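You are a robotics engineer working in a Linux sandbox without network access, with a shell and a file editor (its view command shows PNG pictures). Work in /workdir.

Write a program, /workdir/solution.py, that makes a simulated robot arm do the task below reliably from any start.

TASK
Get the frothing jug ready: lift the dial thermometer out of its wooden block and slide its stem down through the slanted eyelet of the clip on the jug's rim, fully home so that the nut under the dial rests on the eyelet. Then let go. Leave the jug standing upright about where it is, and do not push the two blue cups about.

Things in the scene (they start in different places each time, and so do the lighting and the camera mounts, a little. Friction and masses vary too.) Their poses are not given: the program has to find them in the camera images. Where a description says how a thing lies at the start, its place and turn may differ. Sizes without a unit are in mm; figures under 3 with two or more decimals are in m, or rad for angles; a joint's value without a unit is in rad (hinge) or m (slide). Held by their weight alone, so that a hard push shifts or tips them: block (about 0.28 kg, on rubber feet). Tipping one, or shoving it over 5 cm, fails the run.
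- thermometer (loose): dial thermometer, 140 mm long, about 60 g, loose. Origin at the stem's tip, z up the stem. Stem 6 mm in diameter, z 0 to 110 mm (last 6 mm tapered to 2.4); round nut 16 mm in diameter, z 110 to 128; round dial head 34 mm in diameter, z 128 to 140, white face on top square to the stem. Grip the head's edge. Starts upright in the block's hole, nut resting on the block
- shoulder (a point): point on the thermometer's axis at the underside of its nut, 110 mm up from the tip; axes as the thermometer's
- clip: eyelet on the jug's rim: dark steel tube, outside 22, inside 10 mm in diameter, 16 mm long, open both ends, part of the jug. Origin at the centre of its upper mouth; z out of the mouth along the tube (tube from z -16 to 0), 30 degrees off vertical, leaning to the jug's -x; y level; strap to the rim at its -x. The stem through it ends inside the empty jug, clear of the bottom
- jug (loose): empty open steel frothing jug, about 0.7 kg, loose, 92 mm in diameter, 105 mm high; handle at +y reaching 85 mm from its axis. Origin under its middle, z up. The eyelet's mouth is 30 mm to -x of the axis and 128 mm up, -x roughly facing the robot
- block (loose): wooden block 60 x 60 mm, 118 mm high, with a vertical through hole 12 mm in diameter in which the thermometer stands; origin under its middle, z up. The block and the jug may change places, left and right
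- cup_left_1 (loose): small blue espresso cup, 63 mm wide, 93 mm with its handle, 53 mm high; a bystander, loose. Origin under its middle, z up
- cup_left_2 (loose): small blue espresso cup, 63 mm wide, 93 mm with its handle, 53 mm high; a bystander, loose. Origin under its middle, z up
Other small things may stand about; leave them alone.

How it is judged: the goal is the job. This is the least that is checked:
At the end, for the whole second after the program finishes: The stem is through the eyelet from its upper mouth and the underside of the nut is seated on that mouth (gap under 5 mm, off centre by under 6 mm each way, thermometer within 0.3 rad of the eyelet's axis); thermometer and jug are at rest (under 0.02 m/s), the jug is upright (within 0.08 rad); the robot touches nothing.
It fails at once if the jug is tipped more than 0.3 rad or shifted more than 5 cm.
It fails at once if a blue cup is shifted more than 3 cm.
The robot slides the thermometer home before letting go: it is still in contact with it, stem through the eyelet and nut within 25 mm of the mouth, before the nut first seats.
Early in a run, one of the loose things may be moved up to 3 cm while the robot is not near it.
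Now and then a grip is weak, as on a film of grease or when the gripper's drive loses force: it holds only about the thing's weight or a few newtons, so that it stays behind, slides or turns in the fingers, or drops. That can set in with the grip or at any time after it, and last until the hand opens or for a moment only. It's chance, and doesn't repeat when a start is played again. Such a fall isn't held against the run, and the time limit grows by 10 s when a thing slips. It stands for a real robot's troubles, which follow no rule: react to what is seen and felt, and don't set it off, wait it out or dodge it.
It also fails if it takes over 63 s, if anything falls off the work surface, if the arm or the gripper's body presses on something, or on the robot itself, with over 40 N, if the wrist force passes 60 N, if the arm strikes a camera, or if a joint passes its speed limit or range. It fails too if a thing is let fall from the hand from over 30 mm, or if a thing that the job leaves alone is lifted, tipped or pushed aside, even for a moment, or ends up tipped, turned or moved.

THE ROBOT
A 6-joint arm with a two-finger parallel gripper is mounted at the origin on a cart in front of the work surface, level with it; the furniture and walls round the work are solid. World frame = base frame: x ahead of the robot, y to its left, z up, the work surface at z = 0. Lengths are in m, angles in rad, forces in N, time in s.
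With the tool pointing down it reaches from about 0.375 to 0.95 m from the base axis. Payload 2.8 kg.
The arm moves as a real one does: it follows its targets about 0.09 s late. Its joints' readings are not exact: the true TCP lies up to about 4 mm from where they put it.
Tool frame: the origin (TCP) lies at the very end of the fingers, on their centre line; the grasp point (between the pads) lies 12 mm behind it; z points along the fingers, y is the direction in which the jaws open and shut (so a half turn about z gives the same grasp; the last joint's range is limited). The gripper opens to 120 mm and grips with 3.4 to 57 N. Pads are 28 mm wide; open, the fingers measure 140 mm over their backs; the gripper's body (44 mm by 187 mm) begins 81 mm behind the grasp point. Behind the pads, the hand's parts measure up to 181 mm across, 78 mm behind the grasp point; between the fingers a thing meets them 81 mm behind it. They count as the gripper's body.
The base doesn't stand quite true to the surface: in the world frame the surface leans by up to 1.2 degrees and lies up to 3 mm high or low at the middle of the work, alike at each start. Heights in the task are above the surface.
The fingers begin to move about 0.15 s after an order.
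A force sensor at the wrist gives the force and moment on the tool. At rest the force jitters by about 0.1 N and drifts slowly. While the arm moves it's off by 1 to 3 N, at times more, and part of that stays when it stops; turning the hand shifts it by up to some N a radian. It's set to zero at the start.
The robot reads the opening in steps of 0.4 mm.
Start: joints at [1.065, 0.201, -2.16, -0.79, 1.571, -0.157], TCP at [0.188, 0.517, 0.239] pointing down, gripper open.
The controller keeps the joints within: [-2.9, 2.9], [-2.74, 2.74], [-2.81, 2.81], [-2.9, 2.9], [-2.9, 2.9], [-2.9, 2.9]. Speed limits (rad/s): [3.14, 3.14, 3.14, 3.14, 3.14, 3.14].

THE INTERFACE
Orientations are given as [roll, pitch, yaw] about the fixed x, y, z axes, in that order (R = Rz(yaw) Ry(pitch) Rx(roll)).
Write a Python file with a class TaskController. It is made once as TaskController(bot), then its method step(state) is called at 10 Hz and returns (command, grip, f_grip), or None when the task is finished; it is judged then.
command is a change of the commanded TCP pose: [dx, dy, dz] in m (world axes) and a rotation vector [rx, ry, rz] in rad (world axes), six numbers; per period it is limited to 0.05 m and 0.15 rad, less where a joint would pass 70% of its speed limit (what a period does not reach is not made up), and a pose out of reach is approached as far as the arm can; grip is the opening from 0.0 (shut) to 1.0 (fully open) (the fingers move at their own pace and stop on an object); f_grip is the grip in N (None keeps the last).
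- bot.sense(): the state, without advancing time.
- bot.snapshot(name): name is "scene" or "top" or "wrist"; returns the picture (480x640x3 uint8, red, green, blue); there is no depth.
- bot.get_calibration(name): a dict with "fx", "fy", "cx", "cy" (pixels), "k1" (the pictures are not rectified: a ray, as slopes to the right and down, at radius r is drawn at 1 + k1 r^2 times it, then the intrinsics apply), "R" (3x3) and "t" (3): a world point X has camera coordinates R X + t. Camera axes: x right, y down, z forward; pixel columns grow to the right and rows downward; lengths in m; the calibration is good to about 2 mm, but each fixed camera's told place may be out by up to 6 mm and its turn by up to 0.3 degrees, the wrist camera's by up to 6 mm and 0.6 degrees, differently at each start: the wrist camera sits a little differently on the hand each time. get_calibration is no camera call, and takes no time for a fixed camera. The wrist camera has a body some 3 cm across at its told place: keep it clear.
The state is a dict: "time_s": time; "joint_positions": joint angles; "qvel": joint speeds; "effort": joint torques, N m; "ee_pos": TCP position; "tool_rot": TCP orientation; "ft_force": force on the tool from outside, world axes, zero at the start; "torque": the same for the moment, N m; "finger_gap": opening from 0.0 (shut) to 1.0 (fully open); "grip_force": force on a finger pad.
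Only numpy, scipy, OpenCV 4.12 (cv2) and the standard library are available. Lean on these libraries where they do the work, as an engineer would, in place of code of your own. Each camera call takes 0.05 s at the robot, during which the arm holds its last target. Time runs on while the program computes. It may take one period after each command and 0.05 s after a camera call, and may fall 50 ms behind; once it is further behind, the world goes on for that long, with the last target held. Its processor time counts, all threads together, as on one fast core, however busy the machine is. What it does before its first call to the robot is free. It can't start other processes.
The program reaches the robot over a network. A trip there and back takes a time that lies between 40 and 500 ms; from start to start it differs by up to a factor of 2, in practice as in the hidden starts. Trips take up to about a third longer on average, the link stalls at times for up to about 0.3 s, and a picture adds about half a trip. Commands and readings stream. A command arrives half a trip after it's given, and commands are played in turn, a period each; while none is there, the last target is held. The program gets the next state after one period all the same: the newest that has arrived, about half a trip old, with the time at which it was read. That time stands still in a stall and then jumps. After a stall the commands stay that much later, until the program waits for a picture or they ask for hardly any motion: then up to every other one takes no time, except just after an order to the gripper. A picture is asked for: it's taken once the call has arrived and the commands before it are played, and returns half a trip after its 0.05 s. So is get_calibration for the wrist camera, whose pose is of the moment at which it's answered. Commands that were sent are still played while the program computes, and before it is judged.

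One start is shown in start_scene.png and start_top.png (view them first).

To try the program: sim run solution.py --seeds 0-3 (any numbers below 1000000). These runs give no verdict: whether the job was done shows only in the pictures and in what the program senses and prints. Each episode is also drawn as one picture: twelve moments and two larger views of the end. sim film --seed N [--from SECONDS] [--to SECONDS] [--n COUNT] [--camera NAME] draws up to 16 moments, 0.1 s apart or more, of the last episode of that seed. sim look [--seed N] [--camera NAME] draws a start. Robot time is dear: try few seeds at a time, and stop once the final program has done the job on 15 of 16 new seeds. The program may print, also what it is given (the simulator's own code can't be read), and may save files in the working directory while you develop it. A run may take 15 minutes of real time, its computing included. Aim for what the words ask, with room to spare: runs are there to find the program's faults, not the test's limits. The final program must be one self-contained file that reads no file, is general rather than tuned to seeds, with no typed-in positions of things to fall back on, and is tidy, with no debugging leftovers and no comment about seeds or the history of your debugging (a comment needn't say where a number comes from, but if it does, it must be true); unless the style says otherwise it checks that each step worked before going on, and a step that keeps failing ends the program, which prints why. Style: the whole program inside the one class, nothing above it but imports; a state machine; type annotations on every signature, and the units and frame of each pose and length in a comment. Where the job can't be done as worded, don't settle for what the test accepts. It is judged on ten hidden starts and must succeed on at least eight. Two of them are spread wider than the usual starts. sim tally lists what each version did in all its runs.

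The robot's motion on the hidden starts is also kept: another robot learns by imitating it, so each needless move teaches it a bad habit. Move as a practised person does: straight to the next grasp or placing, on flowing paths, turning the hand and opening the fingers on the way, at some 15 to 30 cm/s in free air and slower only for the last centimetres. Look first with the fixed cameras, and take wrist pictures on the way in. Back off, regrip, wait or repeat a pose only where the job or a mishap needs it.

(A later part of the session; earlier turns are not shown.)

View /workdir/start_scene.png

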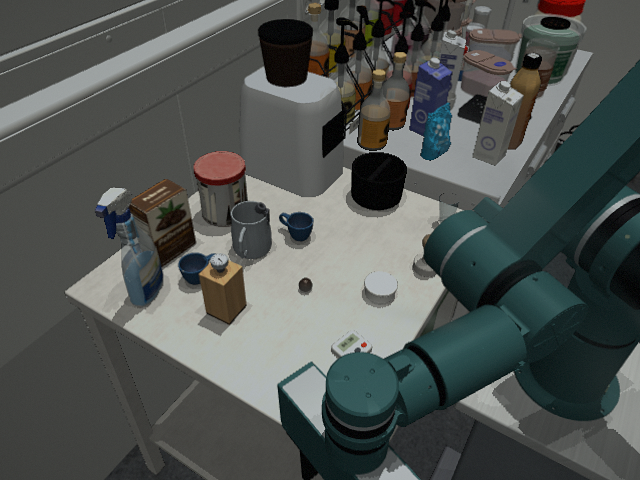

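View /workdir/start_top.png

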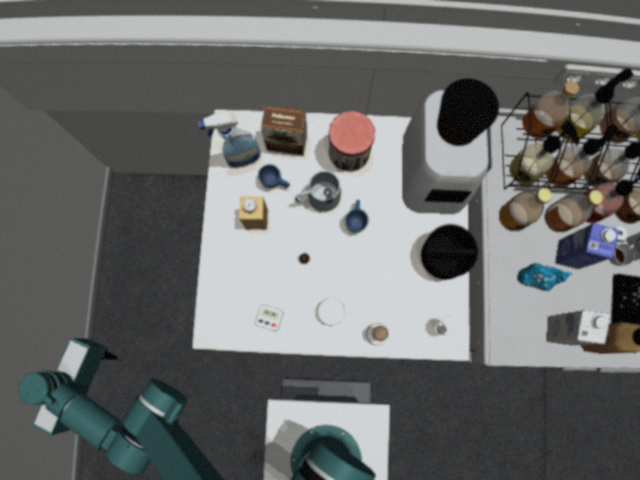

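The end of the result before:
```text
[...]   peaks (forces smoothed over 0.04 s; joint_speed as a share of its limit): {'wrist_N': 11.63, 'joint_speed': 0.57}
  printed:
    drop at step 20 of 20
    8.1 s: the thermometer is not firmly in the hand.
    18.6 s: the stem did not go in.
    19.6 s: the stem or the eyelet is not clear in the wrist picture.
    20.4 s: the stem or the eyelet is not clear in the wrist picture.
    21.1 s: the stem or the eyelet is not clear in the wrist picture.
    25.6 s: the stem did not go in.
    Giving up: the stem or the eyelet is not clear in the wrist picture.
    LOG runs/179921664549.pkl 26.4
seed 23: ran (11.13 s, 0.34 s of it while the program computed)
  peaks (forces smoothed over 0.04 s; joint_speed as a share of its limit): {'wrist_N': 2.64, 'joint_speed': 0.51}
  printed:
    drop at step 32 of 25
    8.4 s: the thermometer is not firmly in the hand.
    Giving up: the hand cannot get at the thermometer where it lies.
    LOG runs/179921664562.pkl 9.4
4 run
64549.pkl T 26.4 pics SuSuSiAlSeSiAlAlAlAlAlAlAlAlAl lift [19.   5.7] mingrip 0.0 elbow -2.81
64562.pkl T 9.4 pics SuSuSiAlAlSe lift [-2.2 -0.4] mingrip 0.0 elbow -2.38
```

```bash
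cd /workdir; ls -t pics | head -4; python3 view.py runs/*; python3 -c "
import cv2,numpy as np,glob
ims=[cv2.imread(sorted(glob.glob('pics/film_*_%d.png'%s))[-1]) for s in (20,21,22,23)]
cv2.imwrite('d/b.png',cv2.resize(np.vstack([np.hstack(ims[:2]),np.hstack(ims[2:])]),None,fx=.82,fy=.82,interpolation=cv2.INTER_AREA))"
```

View /workdir/d/a.png

View /workdir/d/b.png

```text
film_18_23.png
film_18_22.png
film_18_21.png
film_18_20.png
runs/179921664549.pkl
3.5 sight (array([581.3587, -10.788 , 147.556 ]), array([ 3.8587, -0.788 , -0.444 ]))
7.4 align hold True [-5.7 -0.8 -9. ] [-0.1851 -0.0005] tip [ 20.2  -0.7 128.6] jug True [544.5 155.9 104.9] [-0.7 -1.6  1.2] rel [-31.3  -1.2  59.5] m 0.97 0.95
9.2 search (array([0.3118, 0.1639, 0.014 ]), array([-0.9787,  0.1607,  0.1274]), [0.88, 0.7, 0.72])
11.5 sight (array([311.2213, 166.6077,  16.3712]), array([-0.625 ,  2.6702,  2.3533]))
16.2 align hold True [-11.2  -1.2 -10.1] [-0.8502 -0.1004] tip [107.8  12.9  62.3] jug True [544.2 156.5 103. ] [-0.2 -0.   1.6] rel [90.7  5.8 43.6] m 0.95 0.53
17.4 align hold True [-11.   -1.1 -10.5] [-0.8503 -0.101 ] tip [108.1  13.   61.8] jug True [544.9 156.1 103. ] [-0.4 -0.2  1.7] rel [46.1  1.1 15.6] m 0.94 0.55
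19.6 align hold True [-12.8  -1.4  -8.3] [-0.8988 -0.0885] tip [113.   11.   51.8] jug False [544.9 156.1 103. ] [-0.4 -0.2  1.7] rel [15.5  2.5 35.8] m 0.00 0.00
20.4 align hold True [-13.1  -1.5  -6.6] [-0.9127 -0.0925] tip [114.6  11.4  49.1] jug False [544.9 156.1 103. ] [-0.4 -0.2  1.7] rel [46.4  4.  39.3] m 0.01 0.08
21.1 align hold True [-12.9  -1.5  -6.4] [-0.9215 -0.0951] tip [116.1  11.8  46.4] jug False [544.9 156.1 103. ] [-0.4 -0.2  1.7] rel [77.   1.1 41.2] m 0.00 0.12
21.8 align hold True [-13.   -1.5  -6.4] [-0.9184 -0.0943] tip [115.6  11.7  47.4] jug True [574.3 156.2 107.6] [-0.6  0.3 -1.9] rel [74.8  1.8 55.1] m 0.81 0.54
23.0 align hold True [-12.1  -1.3  -7.4] [-0.9029 -0.0887] tip [114.3  11.1  51.5] jug True [575.  158.7 103.5] [-1.1 -0.2  4.3] rel [71.8 -4.3 18.3] m 0.92 0.42
24.0 align hold True [-13.3  -1.6  -6. ] [-0.9166 -0.0936] tip [115.   11.5  48.4] jug True [574.3 159.2 103.3] [-1.2 -0.2  4.5] rel [69.6 -0.7 15.9] m 0.94 0.52
26.5 align hold True [-12.7  -1.2  -9.5] [-0.9227 -0.0788] tip [116.5   9.8  43.3] jug False [574.3 159.2 103.3] [-1.2 -0.2  4.5] rel [ 9.4  1.3 35.6] m 0.00 0.00
runs/179921664562.pkl
2.7 sight (array([549.7914, 244.4281, 145.4686]), array([ 2.2914, -0.5719, -2.5314]))
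6.8 align hold True [ -2.1  -0.2 -18.8] [-0.1709  0.0022] tip [ 21.8  -0.5 119.1] jug True [670.5 -82.6 105.4] [-0.7 -0.8  1.7] rel [-20.1 -12.3  67.5] m 0.90 0.87
8.4 align hold True [-11.9  -7.8 -44.2] [ 0.1618 -0.0354] tip [-34.5  -2.8  93.9] jug True [672.3 -81.9 106.2] [-0.7 -0.7  1.8] rel [-53.8   1.8  48.3] m 0.88 0.90
9.6 search (array([ 0.3722, -0.0036,  0.0176]), array([-0.9733,  0.1878,  0.1319]), [0.74, 0.76, 0.69])
```

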